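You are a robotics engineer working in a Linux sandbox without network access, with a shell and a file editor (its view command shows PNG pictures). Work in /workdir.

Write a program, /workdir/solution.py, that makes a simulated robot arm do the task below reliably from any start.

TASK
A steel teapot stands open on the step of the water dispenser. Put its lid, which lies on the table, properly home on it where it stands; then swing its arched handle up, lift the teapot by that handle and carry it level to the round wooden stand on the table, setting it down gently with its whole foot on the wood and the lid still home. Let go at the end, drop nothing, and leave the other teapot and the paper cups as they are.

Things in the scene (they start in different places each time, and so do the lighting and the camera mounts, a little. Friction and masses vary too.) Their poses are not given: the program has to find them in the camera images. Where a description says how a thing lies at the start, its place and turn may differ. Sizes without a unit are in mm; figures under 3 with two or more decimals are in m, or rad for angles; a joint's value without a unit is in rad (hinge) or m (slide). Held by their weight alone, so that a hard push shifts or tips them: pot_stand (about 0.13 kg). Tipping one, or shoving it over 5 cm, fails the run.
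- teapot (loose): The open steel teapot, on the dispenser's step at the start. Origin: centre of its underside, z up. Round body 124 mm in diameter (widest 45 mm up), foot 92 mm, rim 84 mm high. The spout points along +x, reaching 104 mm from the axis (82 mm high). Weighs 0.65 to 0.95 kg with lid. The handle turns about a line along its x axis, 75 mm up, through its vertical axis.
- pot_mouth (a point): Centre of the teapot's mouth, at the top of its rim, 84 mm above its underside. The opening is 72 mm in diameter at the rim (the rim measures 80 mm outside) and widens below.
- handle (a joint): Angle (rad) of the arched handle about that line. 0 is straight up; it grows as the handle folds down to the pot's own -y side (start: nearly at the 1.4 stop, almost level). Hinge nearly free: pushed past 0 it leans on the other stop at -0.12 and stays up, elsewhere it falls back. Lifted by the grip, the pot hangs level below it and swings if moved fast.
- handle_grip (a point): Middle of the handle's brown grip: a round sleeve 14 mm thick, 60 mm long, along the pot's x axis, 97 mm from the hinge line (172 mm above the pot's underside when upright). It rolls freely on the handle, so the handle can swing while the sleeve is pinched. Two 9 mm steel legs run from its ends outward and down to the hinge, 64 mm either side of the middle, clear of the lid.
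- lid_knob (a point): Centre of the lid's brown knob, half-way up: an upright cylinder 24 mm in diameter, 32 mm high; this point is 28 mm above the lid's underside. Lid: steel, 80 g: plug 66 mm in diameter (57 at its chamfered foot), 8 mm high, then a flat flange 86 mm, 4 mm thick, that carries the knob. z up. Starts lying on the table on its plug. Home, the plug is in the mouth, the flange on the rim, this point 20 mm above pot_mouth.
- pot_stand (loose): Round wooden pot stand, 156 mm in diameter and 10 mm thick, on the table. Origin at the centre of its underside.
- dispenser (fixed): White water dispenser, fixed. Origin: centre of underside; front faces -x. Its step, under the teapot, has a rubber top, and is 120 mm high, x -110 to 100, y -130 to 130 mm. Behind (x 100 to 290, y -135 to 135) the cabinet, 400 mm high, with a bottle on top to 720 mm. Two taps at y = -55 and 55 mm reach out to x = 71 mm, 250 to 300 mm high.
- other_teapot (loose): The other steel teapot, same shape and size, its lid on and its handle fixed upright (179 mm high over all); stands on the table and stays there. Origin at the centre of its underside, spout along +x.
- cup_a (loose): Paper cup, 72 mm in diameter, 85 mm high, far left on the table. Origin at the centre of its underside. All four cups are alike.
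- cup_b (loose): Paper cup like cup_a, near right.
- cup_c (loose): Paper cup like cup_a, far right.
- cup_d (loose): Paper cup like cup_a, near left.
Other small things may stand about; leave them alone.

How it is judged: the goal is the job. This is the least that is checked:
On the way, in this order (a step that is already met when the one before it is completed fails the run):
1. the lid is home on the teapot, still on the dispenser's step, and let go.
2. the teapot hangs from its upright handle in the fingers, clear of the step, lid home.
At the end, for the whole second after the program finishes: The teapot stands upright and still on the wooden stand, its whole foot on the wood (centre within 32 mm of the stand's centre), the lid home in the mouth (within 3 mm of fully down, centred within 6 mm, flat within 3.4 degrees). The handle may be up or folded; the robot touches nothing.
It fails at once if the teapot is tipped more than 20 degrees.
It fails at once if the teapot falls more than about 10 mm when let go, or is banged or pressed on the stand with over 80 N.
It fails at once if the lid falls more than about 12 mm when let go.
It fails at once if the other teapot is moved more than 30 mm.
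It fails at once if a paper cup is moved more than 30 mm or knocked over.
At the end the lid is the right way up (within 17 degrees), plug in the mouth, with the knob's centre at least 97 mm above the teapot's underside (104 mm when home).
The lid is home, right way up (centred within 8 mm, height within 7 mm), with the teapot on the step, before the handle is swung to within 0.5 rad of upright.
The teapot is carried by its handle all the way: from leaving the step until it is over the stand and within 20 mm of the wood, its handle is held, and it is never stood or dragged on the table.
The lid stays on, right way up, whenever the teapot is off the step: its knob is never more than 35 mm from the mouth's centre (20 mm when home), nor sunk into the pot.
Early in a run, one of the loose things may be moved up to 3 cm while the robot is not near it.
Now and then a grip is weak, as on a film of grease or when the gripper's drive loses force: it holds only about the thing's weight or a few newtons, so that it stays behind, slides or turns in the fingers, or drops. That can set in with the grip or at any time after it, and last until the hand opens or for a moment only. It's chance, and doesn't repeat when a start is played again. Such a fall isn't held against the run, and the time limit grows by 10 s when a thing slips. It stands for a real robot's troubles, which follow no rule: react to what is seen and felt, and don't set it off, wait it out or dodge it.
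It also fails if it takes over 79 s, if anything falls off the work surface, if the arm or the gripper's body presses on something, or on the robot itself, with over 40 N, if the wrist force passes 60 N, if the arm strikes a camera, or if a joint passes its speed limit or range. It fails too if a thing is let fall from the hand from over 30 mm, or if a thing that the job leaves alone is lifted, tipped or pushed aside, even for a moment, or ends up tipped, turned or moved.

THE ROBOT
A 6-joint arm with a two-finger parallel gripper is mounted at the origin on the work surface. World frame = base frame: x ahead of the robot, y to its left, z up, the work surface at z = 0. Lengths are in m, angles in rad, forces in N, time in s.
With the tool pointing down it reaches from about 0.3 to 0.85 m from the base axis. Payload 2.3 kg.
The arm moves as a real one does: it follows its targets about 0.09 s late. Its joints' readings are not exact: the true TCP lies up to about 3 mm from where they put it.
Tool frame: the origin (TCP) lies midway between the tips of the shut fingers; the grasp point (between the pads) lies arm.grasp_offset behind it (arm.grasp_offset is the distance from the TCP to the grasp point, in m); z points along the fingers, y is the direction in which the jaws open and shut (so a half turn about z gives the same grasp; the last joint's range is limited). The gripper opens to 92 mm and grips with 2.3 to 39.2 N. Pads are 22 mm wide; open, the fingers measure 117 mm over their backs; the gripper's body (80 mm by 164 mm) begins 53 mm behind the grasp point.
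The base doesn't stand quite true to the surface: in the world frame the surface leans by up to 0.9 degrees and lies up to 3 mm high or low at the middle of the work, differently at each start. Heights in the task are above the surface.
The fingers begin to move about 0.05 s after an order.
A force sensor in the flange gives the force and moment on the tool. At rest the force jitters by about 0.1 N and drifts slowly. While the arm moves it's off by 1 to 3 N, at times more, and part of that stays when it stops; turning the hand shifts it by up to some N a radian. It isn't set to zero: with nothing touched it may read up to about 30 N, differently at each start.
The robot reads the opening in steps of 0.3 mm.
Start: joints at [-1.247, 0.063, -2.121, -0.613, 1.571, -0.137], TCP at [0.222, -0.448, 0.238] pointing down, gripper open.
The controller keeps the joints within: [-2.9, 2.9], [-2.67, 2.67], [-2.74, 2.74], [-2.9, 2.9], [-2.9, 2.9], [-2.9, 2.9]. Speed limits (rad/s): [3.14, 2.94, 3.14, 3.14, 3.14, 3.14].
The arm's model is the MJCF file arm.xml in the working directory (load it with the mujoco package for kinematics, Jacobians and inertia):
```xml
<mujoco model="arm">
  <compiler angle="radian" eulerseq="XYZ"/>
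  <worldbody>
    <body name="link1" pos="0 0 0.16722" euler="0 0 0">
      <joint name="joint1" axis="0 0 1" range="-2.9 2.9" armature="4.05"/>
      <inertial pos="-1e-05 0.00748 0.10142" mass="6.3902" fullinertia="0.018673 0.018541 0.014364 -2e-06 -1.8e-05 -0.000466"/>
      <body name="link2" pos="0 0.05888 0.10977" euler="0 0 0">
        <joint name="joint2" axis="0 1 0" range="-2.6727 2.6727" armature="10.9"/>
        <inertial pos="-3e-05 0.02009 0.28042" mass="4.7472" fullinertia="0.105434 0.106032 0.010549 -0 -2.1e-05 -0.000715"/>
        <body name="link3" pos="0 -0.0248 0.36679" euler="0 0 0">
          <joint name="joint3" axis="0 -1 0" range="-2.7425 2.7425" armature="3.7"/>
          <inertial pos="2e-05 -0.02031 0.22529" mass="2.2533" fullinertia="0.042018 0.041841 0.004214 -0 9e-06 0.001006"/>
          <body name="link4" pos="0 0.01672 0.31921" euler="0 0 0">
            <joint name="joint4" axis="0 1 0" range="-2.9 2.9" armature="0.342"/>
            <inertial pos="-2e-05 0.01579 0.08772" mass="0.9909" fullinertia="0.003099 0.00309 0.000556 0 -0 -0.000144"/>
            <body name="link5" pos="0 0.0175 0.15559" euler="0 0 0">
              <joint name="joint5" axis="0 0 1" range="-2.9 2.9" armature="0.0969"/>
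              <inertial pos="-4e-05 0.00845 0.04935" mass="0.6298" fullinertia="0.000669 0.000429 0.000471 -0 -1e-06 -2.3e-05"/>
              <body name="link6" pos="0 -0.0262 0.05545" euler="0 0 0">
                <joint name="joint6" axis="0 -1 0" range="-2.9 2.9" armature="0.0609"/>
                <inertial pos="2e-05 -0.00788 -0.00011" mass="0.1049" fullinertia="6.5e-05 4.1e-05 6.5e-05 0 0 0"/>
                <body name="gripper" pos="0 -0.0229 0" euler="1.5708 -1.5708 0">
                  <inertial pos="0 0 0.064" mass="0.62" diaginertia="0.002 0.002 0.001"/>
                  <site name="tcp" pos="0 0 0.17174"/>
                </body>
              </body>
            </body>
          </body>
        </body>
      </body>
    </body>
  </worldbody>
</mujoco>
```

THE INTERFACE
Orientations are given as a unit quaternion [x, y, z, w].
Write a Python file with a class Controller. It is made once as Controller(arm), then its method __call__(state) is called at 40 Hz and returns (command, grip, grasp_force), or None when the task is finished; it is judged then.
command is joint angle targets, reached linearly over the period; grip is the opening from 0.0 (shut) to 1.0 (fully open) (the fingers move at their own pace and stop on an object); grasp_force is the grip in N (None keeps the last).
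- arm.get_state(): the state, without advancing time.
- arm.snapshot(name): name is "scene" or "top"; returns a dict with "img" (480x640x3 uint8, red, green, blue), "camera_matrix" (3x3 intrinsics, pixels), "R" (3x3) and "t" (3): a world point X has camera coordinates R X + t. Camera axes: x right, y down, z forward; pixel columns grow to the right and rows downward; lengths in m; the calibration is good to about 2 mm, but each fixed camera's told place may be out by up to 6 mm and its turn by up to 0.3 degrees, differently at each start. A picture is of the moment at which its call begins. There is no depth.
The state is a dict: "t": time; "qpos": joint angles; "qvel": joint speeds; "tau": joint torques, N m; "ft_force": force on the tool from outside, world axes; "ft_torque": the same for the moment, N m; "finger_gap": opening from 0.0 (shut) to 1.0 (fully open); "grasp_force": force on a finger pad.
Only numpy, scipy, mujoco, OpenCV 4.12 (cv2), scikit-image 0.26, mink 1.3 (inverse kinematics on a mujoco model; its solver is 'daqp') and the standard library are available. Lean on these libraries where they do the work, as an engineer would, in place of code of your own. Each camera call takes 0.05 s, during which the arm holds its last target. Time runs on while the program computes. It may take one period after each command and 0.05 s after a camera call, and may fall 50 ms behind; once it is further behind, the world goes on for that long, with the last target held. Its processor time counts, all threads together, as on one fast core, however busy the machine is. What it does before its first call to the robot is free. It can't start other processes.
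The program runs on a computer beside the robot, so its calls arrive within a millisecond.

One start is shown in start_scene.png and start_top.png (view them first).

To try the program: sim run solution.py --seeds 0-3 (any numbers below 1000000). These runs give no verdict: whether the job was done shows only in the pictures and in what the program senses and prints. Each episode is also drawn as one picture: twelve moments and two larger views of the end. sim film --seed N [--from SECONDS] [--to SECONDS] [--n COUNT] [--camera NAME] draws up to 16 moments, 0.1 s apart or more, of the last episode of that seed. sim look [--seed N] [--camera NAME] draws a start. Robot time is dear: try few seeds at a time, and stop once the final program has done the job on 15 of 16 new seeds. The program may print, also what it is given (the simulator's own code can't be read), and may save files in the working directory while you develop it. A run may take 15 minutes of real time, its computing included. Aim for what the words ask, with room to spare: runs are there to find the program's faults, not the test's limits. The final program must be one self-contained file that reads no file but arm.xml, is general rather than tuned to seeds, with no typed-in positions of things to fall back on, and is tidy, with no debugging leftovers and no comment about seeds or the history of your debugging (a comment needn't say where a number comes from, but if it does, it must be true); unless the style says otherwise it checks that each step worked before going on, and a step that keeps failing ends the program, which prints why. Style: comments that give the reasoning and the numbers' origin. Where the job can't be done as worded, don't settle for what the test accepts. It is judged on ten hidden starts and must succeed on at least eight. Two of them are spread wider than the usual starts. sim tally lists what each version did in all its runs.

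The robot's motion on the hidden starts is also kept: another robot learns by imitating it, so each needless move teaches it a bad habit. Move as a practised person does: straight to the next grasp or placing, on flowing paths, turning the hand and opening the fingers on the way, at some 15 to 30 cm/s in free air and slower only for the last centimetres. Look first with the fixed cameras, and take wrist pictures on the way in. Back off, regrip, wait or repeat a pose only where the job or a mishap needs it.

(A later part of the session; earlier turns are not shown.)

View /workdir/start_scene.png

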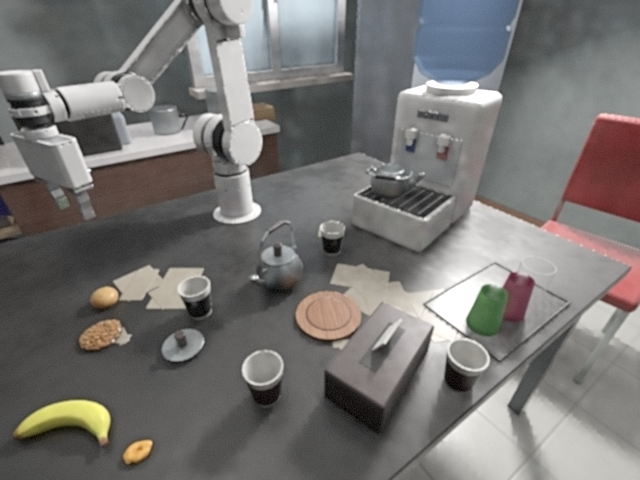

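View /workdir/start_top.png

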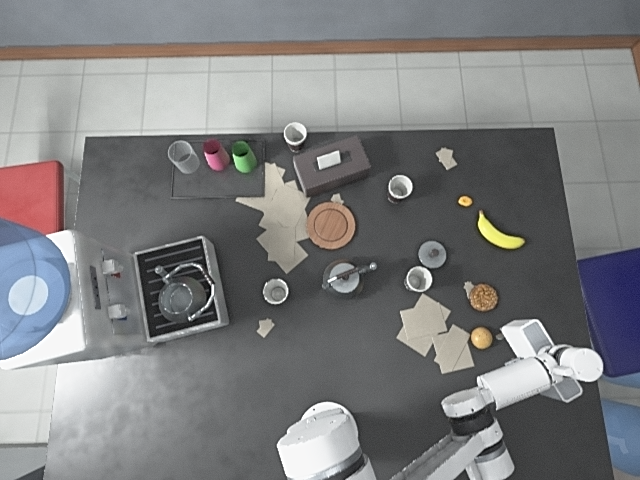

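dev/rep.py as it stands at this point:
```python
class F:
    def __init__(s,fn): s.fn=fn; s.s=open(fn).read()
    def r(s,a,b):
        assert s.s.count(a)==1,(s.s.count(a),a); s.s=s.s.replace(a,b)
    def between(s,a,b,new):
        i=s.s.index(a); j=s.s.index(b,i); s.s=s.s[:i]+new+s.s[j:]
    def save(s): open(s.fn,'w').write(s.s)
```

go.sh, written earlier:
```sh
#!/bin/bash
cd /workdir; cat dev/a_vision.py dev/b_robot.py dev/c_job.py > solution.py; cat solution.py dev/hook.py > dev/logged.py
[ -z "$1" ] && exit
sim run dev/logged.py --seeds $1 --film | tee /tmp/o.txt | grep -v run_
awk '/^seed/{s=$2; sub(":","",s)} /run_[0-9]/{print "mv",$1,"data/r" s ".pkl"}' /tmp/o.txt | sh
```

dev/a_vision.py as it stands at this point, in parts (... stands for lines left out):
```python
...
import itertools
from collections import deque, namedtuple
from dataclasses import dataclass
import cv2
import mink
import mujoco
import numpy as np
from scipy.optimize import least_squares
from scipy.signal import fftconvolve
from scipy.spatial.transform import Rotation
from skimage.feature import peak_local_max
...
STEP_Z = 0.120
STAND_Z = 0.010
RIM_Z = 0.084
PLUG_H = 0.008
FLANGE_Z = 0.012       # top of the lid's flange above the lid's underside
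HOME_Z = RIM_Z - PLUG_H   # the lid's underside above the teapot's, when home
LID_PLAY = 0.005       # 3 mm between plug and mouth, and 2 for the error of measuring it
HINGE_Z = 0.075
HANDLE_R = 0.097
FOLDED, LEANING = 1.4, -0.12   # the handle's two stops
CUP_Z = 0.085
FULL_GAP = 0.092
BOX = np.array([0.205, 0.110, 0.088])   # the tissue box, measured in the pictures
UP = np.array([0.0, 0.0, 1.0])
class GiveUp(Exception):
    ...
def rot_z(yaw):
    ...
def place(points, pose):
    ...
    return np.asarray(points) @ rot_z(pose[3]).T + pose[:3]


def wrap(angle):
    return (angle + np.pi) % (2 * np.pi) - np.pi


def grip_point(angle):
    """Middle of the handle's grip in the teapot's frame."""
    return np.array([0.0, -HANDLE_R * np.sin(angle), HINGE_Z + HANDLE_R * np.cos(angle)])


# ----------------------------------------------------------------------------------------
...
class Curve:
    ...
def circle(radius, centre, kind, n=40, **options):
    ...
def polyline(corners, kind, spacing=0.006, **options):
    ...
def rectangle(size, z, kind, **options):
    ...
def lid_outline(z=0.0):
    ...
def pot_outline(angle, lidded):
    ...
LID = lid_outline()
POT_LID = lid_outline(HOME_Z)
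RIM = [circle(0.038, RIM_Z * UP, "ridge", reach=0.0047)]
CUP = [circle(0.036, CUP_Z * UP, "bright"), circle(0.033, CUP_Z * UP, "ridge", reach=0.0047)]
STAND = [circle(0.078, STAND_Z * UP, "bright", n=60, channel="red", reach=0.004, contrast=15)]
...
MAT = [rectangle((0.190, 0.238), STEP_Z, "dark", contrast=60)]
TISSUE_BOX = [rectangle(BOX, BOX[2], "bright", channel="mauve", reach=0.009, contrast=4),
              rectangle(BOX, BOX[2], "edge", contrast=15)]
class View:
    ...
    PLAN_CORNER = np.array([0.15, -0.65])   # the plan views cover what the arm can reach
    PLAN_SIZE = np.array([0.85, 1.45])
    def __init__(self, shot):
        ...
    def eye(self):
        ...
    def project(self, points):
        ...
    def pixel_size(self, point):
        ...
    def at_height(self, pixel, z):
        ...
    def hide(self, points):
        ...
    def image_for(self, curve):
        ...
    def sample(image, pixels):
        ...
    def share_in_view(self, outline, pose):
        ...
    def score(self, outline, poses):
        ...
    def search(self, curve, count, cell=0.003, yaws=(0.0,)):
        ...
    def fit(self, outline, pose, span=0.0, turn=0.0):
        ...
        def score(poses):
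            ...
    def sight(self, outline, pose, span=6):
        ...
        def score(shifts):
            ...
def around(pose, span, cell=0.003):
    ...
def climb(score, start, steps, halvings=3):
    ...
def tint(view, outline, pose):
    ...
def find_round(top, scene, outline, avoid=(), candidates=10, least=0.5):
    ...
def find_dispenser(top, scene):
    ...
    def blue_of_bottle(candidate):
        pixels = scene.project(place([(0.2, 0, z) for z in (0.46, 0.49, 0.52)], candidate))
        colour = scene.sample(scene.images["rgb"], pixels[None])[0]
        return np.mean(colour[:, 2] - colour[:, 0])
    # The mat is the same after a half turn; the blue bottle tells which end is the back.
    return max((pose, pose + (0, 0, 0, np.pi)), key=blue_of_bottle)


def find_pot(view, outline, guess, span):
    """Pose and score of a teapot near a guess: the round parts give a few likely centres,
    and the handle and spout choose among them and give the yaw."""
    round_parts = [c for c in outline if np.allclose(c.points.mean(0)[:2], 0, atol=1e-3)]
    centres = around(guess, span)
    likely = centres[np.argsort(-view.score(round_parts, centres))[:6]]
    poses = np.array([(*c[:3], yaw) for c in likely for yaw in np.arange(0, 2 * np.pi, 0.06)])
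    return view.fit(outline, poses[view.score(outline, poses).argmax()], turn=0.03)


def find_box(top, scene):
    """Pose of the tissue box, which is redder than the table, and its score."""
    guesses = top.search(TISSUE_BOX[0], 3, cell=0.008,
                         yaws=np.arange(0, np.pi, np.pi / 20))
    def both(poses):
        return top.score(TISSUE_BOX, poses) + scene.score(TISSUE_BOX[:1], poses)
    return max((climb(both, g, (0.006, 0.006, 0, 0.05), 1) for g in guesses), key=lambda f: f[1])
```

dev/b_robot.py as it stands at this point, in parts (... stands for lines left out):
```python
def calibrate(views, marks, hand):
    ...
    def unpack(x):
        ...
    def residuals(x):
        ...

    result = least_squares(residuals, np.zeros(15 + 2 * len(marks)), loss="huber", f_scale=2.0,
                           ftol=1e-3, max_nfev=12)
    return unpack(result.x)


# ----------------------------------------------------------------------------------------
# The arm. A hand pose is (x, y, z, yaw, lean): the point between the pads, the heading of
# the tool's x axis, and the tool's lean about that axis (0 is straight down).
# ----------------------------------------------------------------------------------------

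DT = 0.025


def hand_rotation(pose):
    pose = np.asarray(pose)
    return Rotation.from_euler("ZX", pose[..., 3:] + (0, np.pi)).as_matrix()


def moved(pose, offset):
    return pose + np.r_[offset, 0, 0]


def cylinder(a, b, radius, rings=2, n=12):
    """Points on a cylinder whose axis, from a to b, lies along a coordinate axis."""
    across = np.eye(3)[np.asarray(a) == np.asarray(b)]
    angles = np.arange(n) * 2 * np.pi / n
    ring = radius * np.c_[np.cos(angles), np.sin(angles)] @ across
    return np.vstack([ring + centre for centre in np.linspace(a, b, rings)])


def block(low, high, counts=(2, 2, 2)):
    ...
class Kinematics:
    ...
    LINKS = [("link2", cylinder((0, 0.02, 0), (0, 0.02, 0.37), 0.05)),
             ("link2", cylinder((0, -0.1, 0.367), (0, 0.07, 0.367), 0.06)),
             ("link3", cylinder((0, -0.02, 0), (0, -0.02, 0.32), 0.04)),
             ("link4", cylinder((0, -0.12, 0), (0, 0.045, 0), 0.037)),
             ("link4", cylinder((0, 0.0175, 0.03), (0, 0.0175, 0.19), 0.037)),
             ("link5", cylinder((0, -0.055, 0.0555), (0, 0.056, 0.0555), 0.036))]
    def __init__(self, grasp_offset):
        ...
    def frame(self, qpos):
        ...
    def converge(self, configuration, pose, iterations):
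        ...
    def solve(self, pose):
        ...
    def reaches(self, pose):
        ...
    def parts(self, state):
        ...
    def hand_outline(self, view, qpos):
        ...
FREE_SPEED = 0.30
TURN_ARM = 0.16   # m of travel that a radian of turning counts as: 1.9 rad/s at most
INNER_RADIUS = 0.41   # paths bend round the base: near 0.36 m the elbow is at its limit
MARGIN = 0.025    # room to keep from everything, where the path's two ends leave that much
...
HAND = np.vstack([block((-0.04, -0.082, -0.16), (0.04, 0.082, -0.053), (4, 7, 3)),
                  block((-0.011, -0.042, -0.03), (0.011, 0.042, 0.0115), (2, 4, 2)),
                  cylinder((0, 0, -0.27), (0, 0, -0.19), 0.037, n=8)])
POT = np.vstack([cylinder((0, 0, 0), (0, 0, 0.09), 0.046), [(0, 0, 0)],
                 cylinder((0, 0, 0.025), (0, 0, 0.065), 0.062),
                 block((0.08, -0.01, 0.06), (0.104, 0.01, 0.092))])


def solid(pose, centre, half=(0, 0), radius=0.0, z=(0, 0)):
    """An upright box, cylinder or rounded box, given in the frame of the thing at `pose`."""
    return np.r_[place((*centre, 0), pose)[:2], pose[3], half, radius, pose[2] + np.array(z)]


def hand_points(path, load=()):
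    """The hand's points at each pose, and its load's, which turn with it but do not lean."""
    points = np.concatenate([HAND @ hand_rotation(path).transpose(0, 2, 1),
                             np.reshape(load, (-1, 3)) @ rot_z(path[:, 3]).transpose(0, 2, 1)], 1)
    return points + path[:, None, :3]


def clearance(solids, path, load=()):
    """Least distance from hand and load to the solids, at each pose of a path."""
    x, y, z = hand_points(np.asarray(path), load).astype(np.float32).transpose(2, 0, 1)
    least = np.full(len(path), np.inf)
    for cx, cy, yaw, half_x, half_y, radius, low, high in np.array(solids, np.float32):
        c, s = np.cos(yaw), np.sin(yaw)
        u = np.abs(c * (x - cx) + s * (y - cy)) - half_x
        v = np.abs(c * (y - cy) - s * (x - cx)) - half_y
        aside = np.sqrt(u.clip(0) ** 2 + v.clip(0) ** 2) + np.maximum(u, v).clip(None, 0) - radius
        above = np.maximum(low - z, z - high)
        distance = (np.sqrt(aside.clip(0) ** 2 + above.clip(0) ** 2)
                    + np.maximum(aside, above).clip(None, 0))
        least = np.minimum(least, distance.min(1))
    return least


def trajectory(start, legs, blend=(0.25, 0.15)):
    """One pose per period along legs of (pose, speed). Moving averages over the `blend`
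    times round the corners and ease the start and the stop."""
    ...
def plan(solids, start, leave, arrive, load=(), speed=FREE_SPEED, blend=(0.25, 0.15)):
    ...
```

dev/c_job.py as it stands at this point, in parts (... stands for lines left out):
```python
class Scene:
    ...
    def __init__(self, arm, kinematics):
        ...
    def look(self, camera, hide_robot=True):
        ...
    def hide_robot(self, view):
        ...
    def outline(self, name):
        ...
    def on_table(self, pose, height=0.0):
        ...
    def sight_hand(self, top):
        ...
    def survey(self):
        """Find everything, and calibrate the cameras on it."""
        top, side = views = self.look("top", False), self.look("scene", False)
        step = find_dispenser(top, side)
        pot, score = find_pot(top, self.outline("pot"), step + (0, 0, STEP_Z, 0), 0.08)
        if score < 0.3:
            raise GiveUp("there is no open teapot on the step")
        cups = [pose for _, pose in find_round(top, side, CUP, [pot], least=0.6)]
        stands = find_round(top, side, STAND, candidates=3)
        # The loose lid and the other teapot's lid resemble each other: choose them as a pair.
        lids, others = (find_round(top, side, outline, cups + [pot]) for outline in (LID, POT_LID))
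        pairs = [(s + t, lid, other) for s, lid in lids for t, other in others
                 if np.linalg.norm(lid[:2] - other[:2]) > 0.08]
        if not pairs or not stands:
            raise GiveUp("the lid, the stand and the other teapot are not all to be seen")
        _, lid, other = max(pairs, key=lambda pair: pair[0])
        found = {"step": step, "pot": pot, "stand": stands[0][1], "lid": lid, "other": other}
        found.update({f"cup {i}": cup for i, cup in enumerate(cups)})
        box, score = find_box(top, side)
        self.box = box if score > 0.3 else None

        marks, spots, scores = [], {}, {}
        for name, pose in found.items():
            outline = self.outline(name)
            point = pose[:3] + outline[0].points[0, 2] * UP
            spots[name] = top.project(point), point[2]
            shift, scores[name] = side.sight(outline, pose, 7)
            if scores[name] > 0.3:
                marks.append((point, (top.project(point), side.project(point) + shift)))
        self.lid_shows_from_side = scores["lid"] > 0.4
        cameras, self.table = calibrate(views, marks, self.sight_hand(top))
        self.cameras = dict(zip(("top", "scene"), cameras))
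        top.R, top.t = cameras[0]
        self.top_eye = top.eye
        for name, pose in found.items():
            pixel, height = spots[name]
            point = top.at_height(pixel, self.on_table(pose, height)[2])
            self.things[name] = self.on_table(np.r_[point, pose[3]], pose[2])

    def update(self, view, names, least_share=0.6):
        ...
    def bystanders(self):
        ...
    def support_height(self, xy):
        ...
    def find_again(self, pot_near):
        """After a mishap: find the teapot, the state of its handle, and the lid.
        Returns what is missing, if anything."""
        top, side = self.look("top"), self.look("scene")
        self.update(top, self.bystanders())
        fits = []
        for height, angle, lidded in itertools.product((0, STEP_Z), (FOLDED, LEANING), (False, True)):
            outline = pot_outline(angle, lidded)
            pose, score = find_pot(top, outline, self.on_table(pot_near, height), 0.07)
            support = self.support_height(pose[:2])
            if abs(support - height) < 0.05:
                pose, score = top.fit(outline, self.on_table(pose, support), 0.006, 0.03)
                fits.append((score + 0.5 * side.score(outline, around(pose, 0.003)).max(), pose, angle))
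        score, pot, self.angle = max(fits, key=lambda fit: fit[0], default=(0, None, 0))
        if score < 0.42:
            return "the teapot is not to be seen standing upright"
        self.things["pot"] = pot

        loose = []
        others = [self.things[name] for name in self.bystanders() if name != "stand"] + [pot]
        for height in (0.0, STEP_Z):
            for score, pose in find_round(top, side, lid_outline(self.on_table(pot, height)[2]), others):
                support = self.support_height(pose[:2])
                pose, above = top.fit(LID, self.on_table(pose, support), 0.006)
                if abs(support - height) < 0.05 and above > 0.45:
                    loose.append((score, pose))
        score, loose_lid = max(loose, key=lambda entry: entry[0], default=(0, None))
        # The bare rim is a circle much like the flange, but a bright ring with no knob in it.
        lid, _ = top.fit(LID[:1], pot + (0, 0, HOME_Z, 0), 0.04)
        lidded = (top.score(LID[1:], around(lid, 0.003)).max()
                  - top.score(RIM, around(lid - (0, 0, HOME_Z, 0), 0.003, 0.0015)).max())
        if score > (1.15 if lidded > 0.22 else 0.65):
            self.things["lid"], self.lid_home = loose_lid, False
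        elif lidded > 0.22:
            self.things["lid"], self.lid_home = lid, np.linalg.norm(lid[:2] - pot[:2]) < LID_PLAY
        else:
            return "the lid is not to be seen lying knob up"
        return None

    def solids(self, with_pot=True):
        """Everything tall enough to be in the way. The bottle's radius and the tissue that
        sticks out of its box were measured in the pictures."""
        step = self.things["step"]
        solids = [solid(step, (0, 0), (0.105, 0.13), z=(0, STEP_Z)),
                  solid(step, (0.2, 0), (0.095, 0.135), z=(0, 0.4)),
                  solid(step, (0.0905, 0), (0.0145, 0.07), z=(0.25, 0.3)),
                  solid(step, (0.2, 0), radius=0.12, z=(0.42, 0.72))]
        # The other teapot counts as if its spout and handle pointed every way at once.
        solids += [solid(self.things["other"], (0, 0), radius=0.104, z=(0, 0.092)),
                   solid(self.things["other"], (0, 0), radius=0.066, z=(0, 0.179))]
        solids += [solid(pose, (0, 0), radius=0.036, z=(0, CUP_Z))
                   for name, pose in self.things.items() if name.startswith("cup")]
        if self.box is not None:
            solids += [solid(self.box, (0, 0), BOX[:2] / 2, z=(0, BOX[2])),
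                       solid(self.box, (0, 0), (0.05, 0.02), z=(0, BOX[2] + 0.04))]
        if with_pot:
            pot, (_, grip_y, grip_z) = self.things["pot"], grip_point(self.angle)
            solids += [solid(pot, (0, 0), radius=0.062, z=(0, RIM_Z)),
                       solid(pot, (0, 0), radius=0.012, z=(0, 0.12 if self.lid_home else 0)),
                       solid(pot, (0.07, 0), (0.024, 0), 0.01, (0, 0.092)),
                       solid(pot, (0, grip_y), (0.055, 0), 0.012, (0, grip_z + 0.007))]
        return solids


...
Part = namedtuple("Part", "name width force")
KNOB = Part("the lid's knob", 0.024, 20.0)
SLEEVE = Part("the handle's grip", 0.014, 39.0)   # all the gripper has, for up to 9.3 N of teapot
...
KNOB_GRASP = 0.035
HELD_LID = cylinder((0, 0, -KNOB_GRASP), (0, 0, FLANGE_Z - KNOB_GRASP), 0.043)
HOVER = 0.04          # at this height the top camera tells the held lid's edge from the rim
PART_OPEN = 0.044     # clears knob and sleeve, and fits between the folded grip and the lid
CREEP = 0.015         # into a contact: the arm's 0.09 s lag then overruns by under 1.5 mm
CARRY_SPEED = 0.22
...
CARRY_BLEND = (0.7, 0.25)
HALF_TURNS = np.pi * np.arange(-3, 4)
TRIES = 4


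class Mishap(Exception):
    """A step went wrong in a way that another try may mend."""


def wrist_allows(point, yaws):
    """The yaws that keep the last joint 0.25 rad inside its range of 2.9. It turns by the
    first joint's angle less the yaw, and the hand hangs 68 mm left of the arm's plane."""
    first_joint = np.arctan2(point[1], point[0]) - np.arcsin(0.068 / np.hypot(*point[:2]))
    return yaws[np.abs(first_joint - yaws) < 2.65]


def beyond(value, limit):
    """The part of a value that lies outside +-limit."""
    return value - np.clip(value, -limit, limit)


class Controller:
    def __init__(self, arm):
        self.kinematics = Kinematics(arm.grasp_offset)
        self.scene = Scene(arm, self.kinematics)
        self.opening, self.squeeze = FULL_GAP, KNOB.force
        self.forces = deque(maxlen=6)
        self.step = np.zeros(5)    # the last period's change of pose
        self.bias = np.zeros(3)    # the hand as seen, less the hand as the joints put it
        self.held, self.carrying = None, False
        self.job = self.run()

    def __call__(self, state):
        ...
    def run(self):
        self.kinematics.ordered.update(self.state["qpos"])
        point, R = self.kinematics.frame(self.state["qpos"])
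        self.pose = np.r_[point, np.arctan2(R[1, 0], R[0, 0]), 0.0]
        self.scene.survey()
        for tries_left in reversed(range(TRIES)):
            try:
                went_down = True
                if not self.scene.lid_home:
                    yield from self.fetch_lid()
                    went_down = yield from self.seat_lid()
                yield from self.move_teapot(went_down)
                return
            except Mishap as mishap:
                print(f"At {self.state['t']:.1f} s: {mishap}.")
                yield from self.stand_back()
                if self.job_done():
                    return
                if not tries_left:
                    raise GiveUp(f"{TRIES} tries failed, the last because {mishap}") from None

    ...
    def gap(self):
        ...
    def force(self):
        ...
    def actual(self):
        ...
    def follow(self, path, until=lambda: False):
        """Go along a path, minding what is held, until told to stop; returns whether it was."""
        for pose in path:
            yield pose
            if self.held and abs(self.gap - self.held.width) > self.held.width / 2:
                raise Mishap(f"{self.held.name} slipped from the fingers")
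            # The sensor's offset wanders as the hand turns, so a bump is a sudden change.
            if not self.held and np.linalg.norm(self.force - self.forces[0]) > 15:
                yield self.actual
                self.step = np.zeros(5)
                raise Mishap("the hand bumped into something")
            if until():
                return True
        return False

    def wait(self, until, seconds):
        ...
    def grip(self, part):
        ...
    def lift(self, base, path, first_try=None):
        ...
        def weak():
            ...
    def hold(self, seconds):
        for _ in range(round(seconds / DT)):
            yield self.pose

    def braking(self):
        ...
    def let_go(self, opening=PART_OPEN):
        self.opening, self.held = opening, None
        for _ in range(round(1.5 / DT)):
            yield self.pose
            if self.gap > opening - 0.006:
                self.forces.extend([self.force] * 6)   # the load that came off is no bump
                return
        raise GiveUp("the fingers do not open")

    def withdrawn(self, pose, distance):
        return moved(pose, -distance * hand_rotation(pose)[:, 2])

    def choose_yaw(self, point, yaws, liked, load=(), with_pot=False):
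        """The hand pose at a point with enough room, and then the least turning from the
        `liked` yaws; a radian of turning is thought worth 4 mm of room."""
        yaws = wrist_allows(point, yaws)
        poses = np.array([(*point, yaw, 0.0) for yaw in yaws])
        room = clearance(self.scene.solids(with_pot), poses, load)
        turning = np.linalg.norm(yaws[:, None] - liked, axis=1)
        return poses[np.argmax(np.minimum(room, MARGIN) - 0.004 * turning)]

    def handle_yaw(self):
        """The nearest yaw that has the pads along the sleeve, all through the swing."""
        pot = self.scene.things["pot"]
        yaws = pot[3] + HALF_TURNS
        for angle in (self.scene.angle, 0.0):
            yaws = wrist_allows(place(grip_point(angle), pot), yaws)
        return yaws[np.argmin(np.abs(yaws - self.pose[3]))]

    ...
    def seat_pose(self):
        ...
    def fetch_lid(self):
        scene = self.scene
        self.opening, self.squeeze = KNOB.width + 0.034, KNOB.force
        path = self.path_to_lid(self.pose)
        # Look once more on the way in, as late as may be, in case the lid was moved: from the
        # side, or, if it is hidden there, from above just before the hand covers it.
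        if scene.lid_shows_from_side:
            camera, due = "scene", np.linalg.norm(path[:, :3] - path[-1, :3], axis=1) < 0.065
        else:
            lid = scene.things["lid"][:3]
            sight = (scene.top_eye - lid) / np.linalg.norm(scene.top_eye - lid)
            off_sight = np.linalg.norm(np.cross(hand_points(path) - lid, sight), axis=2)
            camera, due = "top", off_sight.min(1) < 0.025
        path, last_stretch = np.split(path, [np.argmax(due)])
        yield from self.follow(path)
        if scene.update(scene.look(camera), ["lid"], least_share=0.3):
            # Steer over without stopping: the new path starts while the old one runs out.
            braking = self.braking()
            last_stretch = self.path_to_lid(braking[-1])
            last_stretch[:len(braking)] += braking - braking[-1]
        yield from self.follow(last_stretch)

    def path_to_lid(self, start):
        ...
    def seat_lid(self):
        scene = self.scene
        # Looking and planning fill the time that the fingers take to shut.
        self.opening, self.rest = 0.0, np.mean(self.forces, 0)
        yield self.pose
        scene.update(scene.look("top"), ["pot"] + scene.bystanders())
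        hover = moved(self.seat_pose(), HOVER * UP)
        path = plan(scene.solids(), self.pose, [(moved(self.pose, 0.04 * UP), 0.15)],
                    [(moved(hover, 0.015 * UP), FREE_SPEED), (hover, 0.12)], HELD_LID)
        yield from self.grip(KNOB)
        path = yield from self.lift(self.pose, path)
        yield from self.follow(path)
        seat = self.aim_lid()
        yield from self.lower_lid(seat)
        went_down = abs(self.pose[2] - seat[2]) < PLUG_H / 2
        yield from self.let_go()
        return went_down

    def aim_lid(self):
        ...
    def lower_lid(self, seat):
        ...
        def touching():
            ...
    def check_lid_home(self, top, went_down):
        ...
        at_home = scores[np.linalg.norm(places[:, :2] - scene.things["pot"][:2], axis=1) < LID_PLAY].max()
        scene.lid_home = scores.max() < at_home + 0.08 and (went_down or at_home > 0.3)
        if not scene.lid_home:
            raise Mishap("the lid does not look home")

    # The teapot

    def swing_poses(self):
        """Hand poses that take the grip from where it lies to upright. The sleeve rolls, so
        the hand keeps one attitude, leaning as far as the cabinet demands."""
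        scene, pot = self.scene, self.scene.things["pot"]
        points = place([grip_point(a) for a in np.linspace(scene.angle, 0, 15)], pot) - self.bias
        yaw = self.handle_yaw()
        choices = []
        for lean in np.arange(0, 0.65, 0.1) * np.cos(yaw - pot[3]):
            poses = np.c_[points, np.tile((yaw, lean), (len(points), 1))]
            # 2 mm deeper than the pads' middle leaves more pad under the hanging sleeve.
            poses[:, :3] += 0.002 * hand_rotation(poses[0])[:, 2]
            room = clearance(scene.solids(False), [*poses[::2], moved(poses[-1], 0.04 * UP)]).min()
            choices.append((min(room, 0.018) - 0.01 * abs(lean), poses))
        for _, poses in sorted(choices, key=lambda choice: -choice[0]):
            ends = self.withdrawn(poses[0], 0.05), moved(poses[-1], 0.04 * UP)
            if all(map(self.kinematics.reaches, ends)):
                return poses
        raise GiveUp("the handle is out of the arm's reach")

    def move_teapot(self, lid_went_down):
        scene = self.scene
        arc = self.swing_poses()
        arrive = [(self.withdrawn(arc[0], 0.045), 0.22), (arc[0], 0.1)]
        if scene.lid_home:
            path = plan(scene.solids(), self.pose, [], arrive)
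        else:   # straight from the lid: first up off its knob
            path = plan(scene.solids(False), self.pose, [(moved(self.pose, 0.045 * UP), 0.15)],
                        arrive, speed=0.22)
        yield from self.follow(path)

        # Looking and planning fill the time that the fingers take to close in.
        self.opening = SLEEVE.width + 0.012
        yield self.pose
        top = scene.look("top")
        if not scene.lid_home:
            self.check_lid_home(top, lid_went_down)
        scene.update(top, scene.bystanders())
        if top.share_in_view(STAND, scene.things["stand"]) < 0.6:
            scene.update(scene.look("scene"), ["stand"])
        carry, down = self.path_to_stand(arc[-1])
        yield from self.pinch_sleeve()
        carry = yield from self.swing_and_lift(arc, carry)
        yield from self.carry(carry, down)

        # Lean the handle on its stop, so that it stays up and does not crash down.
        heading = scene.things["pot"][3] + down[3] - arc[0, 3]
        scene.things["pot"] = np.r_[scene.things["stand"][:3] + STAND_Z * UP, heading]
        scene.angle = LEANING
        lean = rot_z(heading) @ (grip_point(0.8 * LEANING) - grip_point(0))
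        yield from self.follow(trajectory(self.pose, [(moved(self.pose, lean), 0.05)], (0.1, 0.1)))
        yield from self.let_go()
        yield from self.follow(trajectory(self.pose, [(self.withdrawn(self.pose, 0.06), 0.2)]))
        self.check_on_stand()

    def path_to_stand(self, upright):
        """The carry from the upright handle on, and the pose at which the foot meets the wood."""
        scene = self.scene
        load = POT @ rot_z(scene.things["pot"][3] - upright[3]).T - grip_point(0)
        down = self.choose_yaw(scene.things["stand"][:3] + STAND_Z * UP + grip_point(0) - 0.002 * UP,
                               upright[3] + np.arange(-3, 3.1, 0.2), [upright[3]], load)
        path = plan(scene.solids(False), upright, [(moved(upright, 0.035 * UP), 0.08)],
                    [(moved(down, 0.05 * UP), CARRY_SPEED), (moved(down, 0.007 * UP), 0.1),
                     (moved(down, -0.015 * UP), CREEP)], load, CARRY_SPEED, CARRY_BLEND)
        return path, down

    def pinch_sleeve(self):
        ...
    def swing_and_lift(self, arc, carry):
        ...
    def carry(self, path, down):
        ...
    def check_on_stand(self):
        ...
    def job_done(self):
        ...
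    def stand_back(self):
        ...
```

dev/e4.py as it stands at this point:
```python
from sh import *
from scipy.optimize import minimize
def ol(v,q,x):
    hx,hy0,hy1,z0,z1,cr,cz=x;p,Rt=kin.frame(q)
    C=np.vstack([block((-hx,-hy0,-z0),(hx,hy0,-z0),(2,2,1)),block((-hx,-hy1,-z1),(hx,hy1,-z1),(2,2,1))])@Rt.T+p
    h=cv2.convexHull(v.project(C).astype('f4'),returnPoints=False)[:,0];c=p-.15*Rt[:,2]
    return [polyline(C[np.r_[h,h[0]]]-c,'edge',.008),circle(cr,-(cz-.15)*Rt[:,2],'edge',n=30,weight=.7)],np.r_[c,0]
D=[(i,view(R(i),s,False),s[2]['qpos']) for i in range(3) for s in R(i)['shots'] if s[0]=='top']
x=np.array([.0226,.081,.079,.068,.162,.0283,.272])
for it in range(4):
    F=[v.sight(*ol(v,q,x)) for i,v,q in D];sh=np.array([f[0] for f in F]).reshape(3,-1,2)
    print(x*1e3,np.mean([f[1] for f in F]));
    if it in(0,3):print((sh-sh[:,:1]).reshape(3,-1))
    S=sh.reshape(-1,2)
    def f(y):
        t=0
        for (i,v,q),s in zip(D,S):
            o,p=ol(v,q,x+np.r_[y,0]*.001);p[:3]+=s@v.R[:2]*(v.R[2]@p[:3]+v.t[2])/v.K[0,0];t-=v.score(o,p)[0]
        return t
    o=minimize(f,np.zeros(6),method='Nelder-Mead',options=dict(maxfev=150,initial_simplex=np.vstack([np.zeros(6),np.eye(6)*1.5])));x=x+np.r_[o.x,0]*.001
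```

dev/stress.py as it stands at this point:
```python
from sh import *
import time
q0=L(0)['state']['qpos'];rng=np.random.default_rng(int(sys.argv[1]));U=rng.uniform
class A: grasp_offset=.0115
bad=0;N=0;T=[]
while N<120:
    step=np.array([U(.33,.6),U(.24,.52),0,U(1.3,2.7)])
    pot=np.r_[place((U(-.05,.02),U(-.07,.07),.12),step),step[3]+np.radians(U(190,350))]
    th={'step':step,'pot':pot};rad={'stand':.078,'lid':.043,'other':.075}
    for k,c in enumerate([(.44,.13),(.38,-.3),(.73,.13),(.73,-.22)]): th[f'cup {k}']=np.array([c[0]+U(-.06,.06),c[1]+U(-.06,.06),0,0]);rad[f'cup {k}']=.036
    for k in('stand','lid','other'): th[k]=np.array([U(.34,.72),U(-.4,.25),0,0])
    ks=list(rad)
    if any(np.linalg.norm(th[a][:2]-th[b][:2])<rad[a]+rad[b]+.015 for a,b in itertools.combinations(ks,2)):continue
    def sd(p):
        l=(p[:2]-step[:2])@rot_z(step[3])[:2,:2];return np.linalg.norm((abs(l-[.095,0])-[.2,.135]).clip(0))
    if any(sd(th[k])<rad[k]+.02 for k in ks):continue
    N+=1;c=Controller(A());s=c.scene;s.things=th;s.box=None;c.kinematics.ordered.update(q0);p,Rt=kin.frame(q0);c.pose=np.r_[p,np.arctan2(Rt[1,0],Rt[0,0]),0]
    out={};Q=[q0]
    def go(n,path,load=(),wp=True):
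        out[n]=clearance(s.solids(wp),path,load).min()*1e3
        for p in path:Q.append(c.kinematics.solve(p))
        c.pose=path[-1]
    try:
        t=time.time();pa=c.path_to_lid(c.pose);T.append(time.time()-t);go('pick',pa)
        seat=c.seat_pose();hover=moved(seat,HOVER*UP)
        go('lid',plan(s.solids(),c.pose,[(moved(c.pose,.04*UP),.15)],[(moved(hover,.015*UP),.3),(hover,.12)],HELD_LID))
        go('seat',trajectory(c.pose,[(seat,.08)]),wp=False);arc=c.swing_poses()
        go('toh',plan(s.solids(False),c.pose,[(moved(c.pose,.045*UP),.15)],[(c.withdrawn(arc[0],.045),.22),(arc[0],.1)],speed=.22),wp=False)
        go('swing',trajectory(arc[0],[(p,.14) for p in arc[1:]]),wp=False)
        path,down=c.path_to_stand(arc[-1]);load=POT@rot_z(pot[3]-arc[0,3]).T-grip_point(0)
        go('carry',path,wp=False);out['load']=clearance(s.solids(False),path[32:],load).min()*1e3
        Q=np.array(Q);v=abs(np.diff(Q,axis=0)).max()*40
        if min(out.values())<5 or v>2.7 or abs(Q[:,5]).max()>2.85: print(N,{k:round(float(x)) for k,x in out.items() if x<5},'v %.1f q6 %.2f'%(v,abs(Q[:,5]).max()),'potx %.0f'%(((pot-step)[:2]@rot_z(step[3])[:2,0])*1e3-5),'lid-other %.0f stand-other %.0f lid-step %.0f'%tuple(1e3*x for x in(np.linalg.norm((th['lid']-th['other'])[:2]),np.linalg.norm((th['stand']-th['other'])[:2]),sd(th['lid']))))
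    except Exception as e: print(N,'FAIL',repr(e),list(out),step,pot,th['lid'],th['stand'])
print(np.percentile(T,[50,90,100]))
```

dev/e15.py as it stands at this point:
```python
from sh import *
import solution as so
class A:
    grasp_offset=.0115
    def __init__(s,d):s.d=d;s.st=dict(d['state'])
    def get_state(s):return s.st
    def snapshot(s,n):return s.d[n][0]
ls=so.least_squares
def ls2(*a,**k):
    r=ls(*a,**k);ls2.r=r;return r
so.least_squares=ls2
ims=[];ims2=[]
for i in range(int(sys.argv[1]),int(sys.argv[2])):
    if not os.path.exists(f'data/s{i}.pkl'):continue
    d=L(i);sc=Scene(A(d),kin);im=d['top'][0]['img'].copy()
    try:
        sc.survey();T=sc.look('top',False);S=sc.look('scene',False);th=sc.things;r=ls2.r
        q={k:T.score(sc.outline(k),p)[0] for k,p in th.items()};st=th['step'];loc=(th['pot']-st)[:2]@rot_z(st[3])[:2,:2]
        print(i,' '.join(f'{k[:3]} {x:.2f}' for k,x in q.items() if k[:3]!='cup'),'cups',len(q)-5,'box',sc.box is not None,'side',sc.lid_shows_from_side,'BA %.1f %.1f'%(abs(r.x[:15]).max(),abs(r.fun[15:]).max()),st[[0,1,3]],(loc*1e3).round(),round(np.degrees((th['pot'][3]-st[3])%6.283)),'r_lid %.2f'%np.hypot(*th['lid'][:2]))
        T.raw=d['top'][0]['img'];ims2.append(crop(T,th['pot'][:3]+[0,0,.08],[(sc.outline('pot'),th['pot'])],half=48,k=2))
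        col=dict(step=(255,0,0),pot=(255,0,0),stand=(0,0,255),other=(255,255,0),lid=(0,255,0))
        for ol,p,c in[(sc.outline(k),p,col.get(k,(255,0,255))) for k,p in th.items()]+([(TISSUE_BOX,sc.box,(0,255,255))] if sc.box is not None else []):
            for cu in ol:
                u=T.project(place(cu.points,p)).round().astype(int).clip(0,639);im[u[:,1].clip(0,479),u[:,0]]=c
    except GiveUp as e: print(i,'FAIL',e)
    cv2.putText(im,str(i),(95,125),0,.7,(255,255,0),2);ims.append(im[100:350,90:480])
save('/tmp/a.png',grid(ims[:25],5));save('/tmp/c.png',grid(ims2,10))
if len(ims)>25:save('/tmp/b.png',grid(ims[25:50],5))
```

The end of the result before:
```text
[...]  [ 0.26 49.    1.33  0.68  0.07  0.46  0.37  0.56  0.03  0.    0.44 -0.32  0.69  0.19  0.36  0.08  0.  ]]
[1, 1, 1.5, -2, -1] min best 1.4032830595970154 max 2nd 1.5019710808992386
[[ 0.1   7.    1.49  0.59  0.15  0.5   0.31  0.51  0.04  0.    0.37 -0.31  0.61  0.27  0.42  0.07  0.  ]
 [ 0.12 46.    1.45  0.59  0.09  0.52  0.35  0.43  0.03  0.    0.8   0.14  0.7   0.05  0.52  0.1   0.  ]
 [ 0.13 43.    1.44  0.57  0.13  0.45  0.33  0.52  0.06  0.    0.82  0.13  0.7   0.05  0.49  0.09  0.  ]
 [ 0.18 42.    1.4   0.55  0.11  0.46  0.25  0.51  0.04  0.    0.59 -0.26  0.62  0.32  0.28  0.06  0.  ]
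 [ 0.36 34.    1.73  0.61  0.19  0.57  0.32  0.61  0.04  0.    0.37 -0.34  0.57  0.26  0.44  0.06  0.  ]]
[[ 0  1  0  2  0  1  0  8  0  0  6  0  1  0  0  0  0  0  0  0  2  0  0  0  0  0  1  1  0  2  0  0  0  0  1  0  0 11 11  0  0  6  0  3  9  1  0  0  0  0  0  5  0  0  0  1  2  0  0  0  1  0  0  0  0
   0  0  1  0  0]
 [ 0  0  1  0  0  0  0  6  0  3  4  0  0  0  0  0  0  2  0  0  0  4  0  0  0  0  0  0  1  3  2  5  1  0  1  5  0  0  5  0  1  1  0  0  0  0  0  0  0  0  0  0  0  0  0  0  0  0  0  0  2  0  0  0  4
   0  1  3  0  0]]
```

```bash
cd /workdir/dev; python - <<'E'
from rep import F
f=F('a_vision.py')
f.between("def wrap(","def grip_point","")
f.between("def tint(","def find_pot",'''def find_round(top, side, outline, avoid=(), merit=lambda pose: 0.0, keep=6):
    """Round things of one kind, as (score, pose), best first. Lids and cups are much alike
    from above; the side view agrees only if the height is right too. It is allowed 18 mm,
    which covers the two cameras' errors before they are calibrated."""
    guesses = [guess for guess in top.search(outline[0], 4 * keep)
               if all(np.linalg.norm(guess[:2] - other[:2]) > 0.05 for other in avoid)]
    guesses.sort(key=lambda guess: -top.score(outline, guess)[0] - merit(guess))
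    found = []
    for guess in guesses[:keep]:
        pose, score = top.fit(outline, guess)
        found.append((score + merit(pose) + side.score(outline, around(pose, 0.018)).max(), pose))
    return sorted(found, key=lambda entry: -entry[0])


def find_lids(top, side, z, avoid):
    """Lids with their underside at height z. From above, a lid is even, colourless steel
    round a dark knob, which tells it from the biscuit, the cups and the step's stripes."""
    knob = [circle(0.012, (z + 0.036) * UP, "dark", n=24, contrast=60)]
    steel = np.vstack([circle(r, (z + FLANGE_Z) * UP, "edge", n=24).points for r in (0.027, 0.036)])

    def merit(pose):
        colours = top.sample(top.images["rgb"], top.project(place(steel, pose))[None])[0]
        grey = colours.mean(1) + 1
        uneven = np.median(np.abs(grey / np.median(grey) - 1))
        tint = max(0.0, np.ptp(colours.mean(0)) / 40 - 0.6)
        return top.score(knob, pose)[0] - 2 * uneven - tint
    return [entry for entry in find_round(top, side, lid_outline(z), avoid, merit, 4) if entry[0] > 0.9]


def find_dispenser(top, side):
    """Pose of the middle of the step, +x toward the cabinet."""
    guesses = top.search(MAT[0], 5, cell=0.006, yaws=np.arange(0, np.pi, np.pi / 30))
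    pose, score = max((top.fit(MAT, guess, 0.006, 0.02) for guess in guesses), key=lambda fit: fit[1])
    if score < 0.35:
        raise GiveUp("the dispenser's step is not to be seen")

    def blue_of_bottle(candidate):
        pixels = side.project(place([(0.2, 0, z) for z in (0.46, 0.49, 0.52)], candidate))
        colour = side.sample(side.images["rgb"], pixels[None])[0]
        return np.mean(colour[:, 2] - colour[:, 0])
    # The mat is the same after a half turn; the blue bottle tells which end is the back.
    return max((pose, pose + (0, 0, 0, np.pi)), key=blue_of_bottle)


''')
f.r("def find_box(top, scene)","def find_box(top, side)");f.r("scene.score(TISSUE_BOX","side.score(TISSUE_BOX")
f.save()

f=F('b_robot.py')
f.r('''# The arm. A hand pose is (x, y, z, yaw, lean): the point between the pads, the heading of
# the tool's x axis, and the tool's lean about that axis (0 is straight down).''','''# The arm. A hand pose is (x, y, z, yaw, lean, pitch): the point between the pads, a heading,
# the tool's lean about that heading and then its pitch about the jaws' line (0, 0 is straight
# down). Whatever lean and pitch are, the pads lie flat on a rod that points along the heading.''')
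f.r('''    pose = np.asarray(pose)
    return Rotation.from_euler("ZX", pose[..., 3:] + (0, np.pi)).as_matrix()''','''    return Rotation.from_euler("ZXY", pose[..., 3:] + (0, np.pi, 0)).as_matrix()''')
f.r("np.r_[offset, 0, 0]","np.r_[offset, 0, 0, 0]")
f.r("def cylinder(",'''def withdrawn(pose, distance):
    """The pose drawn back along the fingers."""
    return moved(pose, -distance * hand_rotation(pose)[:, 2])


def first_joint(points):
    """The first joint's angle for a wrist at these points: it lies 68 mm left of the arm's plane."""
    x, y = points[..., 0], points[..., 1]
    return np.arctan2(y, x) - np.arcsin(0.068 / np.hypot(x, y))


def cylinder(''')
f.between("def hand_points","def clearance",'''def hand_points(path, load=()):
    """Points of the hand and of its load at each pose. The load turns with the hand but
    hangs level."""
    points = np.concatenate([HAND @ hand_rotation(path).transpose(0, 2, 1),
                             np.reshape(load, (-1, 3)) @ rot_z(path[:, 3]).transpose(0, 2, 1)], 1)
    return points + path[:, None, :3]


def forearm_points(path):
    """Points under and beside the link that joins the wrist, 209 mm up the tool's axis. It is
    211 mm long, in the arm's plane and square to that axis, so it dips when the hand tilts."""
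    axis = hand_rotation(path)[:, :, 2]
    wrist = path[:, :3] - 0.209 * axis
    left = rot_z(first_joint(wrist))[:, :, 1]
    back = np.cross(left, axis)
    back /= np.linalg.norm(back, axis=1, keepdims=True)
    return np.stack([wrist + length * back + offset for length in (0.07, 0.14, 0.21)
                     for offset in (-0.04 * UP, 0.04 * left, -0.04 * left)], 1)


''')
f.r('''    x, y, z = hand_points(np.asarray(path), load).astype(np.float32).transpose(2, 0, 1)
''','''    path = np.asarray(path)
    points = np.concatenate([hand_points(path, load), forearm_points(path)], 1)
    x, y, z = points.astype(np.float32).transpose(2, 0, 1)
''')
f.r("from hand and load to","from hand, forearm and load to")
f.save()

f=F('c_job.py')
f.between("        cups = [pose for _, pose","        pairs = [",'''        cups = [pose for score, pose in find_round(top, side, CUP, [pot]) if score > 0.6]
        stands = [pose for score, pose in find_round(top, side, STAND, keep=2) if score > 0.5]
        # The loose lid and the other teapot's lid resemble each other: choose them as a pair.
        lids, others = (find_lids(top, side, z, cups + [pot]) for z in (0.0, HOME_Z))
''')
f.r("stands[0][1]","stands[0]")
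f.r("find_round(top, side, lid_outline(self.on_table(pot, height)[2]), others)","find_lids(top, side, self.on_table(pot, height)[2], others)")
f.r("if score > (1.15 if lidded > 0.22 else 0.65):","if score > (1.6 if lidded > 0.22 else 0):")
f.r("def solids(self, with_pot=True):","def solids(self, with_pot=True, with_lid=False):")
f.r('''                       solid(pot, (0, 0), radius=0.012, z=(0, 0.12 if self.lid_home else 0)),
''','')
f.r("        return solids\n",'''        if with_lid:
            solids += [solid(self.things["pot"], (0, 0), radius=0.012, z=(0, HOME_Z + 0.044)),
                       solid(self.things["pot"], (0, 0), radius=0.043, z=(0, HOME_Z + FLANGE_Z))]
        return solids
''')
f.between("def wrist_allows","def beyond",'''def wrist_allows(point, yaws):
    """The yaws that keep the last joint 0.25 rad inside its range of 2.9. With the tool down
    it turns by the first joint's angle less the yaw."""
    return yaws[np.abs(first_joint(point) - yaws) < 2.65]


''')
f.s=f.s.replace("np.zeros(5)","np.zeros(6)").replace("self.withdrawn(","withdrawn(")
f.r("R[0, 0]), 0.0]","R[0, 0]), 0.0, 0.0]")
f.between("    def withdrawn","    def handle_yaw",'''    def best_reachable(self, poses, merits, path_of=lambda pose: [pose]):
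        for pose in poses[np.argsort(-merits)]:
            if all(map(self.kinematics.reaches, path_of(pose))):
                return pose
        raise GiveUp("the place is out of the arm's reach")

    def choose_yaw(self, point, yaws, liked, pitch=0.0, load=(), with_pot=False):
        """The hand pose at a point with enough room, and then the least turning from the
        `liked` yaws; a radian of turning is thought worth 4 mm of room."""
        yaws = wrist_allows(point, yaws)
        poses = np.array([(*point, yaw, 0.0, pitch) for yaw in yaws])
        room = clearance(self.scene.solids(with_pot), poses, load)
        turning = np.linalg.norm(yaws[:, None] - liked, axis=1)
        return self.best_reachable(poses, np.minimum(room, MARGIN) - 0.004 * turning)

''')
f.between("    def swing_poses","        yield from self.follow(path)\n\n        # Looking and planning fill the time that the fingers take to close in",'''    def swing_poses(self):
        """Hand poses that take the grip from where it lies to upright. The sleeve rolls, so the
        hand keeps one attitude, tilted no further than cabinet, taps and lid demand."""
        scene, pot = self.scene, self.scene.things["pot"]
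        points = place([grip_point(a) for a in np.linspace(scene.angle, 0, 13)], pot) - self.bias
        yaw = self.handle_yaw()
        outward = np.cos(yaw - pot[3])   # the sign of a lean to the side the handle folds to
        attitudes = np.array([(0, 0, 0, yaw, outward * lean, pitch)
                              for lean in np.arange(-0.3, 0.61, 0.15)
                              for pitch in np.arange(-0.8, 0.81, 0.2)])

        def arc(attitude):
            # 2 mm deeper than the pads' middle leaves more pad under the hanging sleeve.
            return withdrawn(attitude, -0.002) + np.pad(points, ((0, 0), (0, 3)))

        def tight_spots(attitude):
            poses = arc(attitude)
            return [withdrawn(poses[0], 0.045), *poses[::4], moved(poses[-1], 0.04 * UP)]
        spots = np.array([tight_spots(attitude) for attitude in attitudes])
        room = clearance(scene.solids(False, True), spots.reshape(-1, 6)).reshape(len(spots), -1)
        tilt = np.linalg.norm(attitudes[:, 4:] * (1, 1.3), axis=1)   # pitch stays to the end
        merits = np.minimum(room.min(1), 0.015) - 0.01 * tilt
        return arc(self.best_reachable(attitudes, merits, tight_spots))

    def move_teapot(self, lid_went_down):
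        scene = self.scene
        # Coming straight from the lid, the way begins with a rise off its knob.
        leave = [] if scene.lid_home else [(moved(self.pose, 0.045 * UP), 0.15)]
        yield self.pose
        arc = self.swing_poses()
        path = plan(scene.solids(not leave, True), self.pose, leave,
                    [(withdrawn(arc[0], 0.045), 0.22), (arc[0], 0.1)], speed=0.22)
''')
f.r("        yield self.pose\n        arc = ","        arc = ")
f.r("[upright[3]], load)","[upright[3]], upright[5], load)")
f.r('''        """The carry from the upright handle on, and the pose at which the foot meets the wood."""''','''        """The carry from the upright handle on, and the pose at which the foot meets the wood.
        The hand sheds its lean on the way, but keeps its pitch, which would tilt the teapot."""''')
f.save()
f=F('stress.py')
f.r("Rt[0,0]),0]","Rt[0,0]),0,0]");f.r("c.withdrawn","withdrawn");f.r("plan(s.solids(False),c.pose,[(moved(c.pose,.045","plan(s.solids(False,True),c.pose,[(moved(c.pose,.045")
f.r("arc=c.swing_poses()","t=time.time();arc=c.swing_poses();T2.append(time.time()-t);out['arc']=clearance(s.solids(False,True),arc).min()*1e3")
f.r("T=[]","T=[];T2=[]");f.r("print(np.percentile(T,[50,90,100]))","print(np.percentile(T,[50,90,100]),np.percentile(T2,[50,100]))")
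f.r("while N<120:","""class AA:
    grasp_offset=.0115
    def __init__(s,d):s.d=d
    def get_state(s):return s.d['state']
    def snapshot(s,n):return s.d[n][0]
REAL=[i for i in range(200) if os.path.exists(f'data/s{i}.pkl')] if sys.argv[1]=='99' else None
while N<(len(REAL) if REAL else 120):""")
f.r("c.kinematics.ordered.update(q0);","""c.kinematics.ordered.update(q0)
    if REAL: s.arm=AA(L(REAL[N-1]));s.things={};s.survey();th=s.things;step=th['step'];pot=th['pot']
    """)
f.r("if min(out.values())<5 or","if REAL and np.linalg.norm(arc[0,4:])>.5: print('  seed',REAL[N-1],'tilt',arc[0,3:],'arc %.0f'%out['arc'],'down',down[3:])\n        if min(out.values())<5 or")
f.r("print(N,{k","print(REAL[N-1] if REAL else N,{k");f.r("print(N,'FAIL'","print(REAL[N-1] if REAL else N,'FAIL'")
f.save()
E
./go.sh; python e15.py 0 75 | awk '/FAIL/||$9<0.6||$11<0.55||$13!=4||$17!="True"||$20>4'; OMP_NUM_THREADS=1 python stress.py 99
```

```text
7 ste 0.62 pot 0.60 sta 0.50 lid 0.56 oth 0.60 cups 4 box True side True BA 0.8 1.5 [0.49 0.32 2.07] [-26.  38.] 313 r_lid 0.61
10 ste 0.52 pot 0.49 sta 0.47 lid 0.57 oth 0.66 cups 4 box True side True BA 1.2 1.2 [0.5  0.36 1.77] [-15. -31.] 288 r_lid 0.69
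17 ste 0.56 pot 0.54 sta 0.46 lid 0.69 oth 0.53 cups 4 box True side True BA 1.4 0.7 [0.51 0.46 1.87] [7. 4.] 206 r_lid 0.68
38 ste 0.54 pot 0.66 sta 0.53 lid 0.74 oth 0.53 cups 4 box True side True BA 1.3 0.6 [0.45 0.33 2.28] [  3. -20.] 271 r_lid 0.52
42 ste 0.59 pot 0.71 sta 0.54 lid 0.55 oth 0.65 cups 4 box True side True BA 0.8 2.8 [0.48 0.39 1.8 ] [-35.  27.] 252 r_lid 0.55
43 ste 0.63 pot 0.74 sta 0.56 lid 0.53 oth 0.67 cups 4 box True side True BA 0.8 1.4 [0.41 0.47 2.32] [-1. 50.] 279 r_lid 0.59
46 ste 0.54 pot 0.55 sta 0.48 lid 0.57 oth 0.66 cups 4 box True side True BA 1.0 1.0 [0.5  0.28 1.6 ] [-15.  11.] 266 r_lid 0.60
49 ste 0.55 pot 0.66 sta 0.55 lid 0.54 oth 0.70 cups 4 box True side True BA 1.4 2.6 [0.51 0.37 1.92] [-14. -41.] 298 r_lid 0.68
72 ste 0.54 pot 0.64 sta 0.54 lid 0.70 oth 0.45 cups 4 box True side True BA 1.3 3.2 [0.42 0.45 1.72] [ 14. -32.] 275 r_lid 0.55
73 ste 0.56 pot 0.54 sta 0.49 lid 0.74 oth 0.67 cups 3 box True side True BA 1.3 1.5 [0.41 0.33 2.05] [-17. -23.] 307 r_lid 0.67
5 {'load': -1} v 1.4 q6 2.00 potx -41 lid-other 200 stand-other 162 lid-step 87
6 {'pick': -4, 'lid': -4} v 1.1 q6 2.57 potx -20 lid-other 139 stand-other 335 lid-step 318
17 {'load': -12} v 1.1 q6 1.91 potx 2 lid-other 355 stand-other 155 lid-step 637
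  seed 18 tilt [ 0.73  0.6  -0.  ] arc 20 down [ 0.73  0.   -0.  ]
28 {'pick': -5, 'lid': -5} v 1.4 q6 2.30 potx -16 lid-other 134 stand-other 420 lid-step 322
31 {'pick': -3, 'lid': -3} v 1.7 q6 1.71 potx -17 lid-other 138 stand-other 322 lid-step 270
38 {'pick': -4, 'lid': -4} v 1.8 q6 1.47 potx -2 lid-other 136 stand-other 280 lid-step 230
58 {'pick': -5, 'lid': -5} v 1.7 q6 2.21 potx -10 lid-other 137 stand-other 268 lid-step 525
60 {'pick': 3, 'lid': 3} v 1.8 q6 1.93 potx 2 lid-other 178 stand-other 300 lid-step 171
64 {'pick': -3, 'lid': -3} v 1.7 q6 2.16 potx -5 lid-other 136 stand-other 274 lid-step 344
65 {'arc': 5, 'swing': 4} v 1.4 q6 1.64 potx -28 lid-other 289 stand-other 277 lid-step 223
  seed 70 tilt [ 0.98  0.6  -0.  ] arc 20 down [ 0.98  0.   -0.  ]
70 {'pick': -6, 'lid': -6} v 1.8 q6 1.82 potx 6 lid-other 139 stand-other 427 lid-step 402
72 {'pick': 0, 'lid': 0} v 1.8 q6 2.12 potx 9 lid-other 144 stand-other 456 lid-step 522
[0.03 0.16 0.2 ] [0.03 0.04]
```

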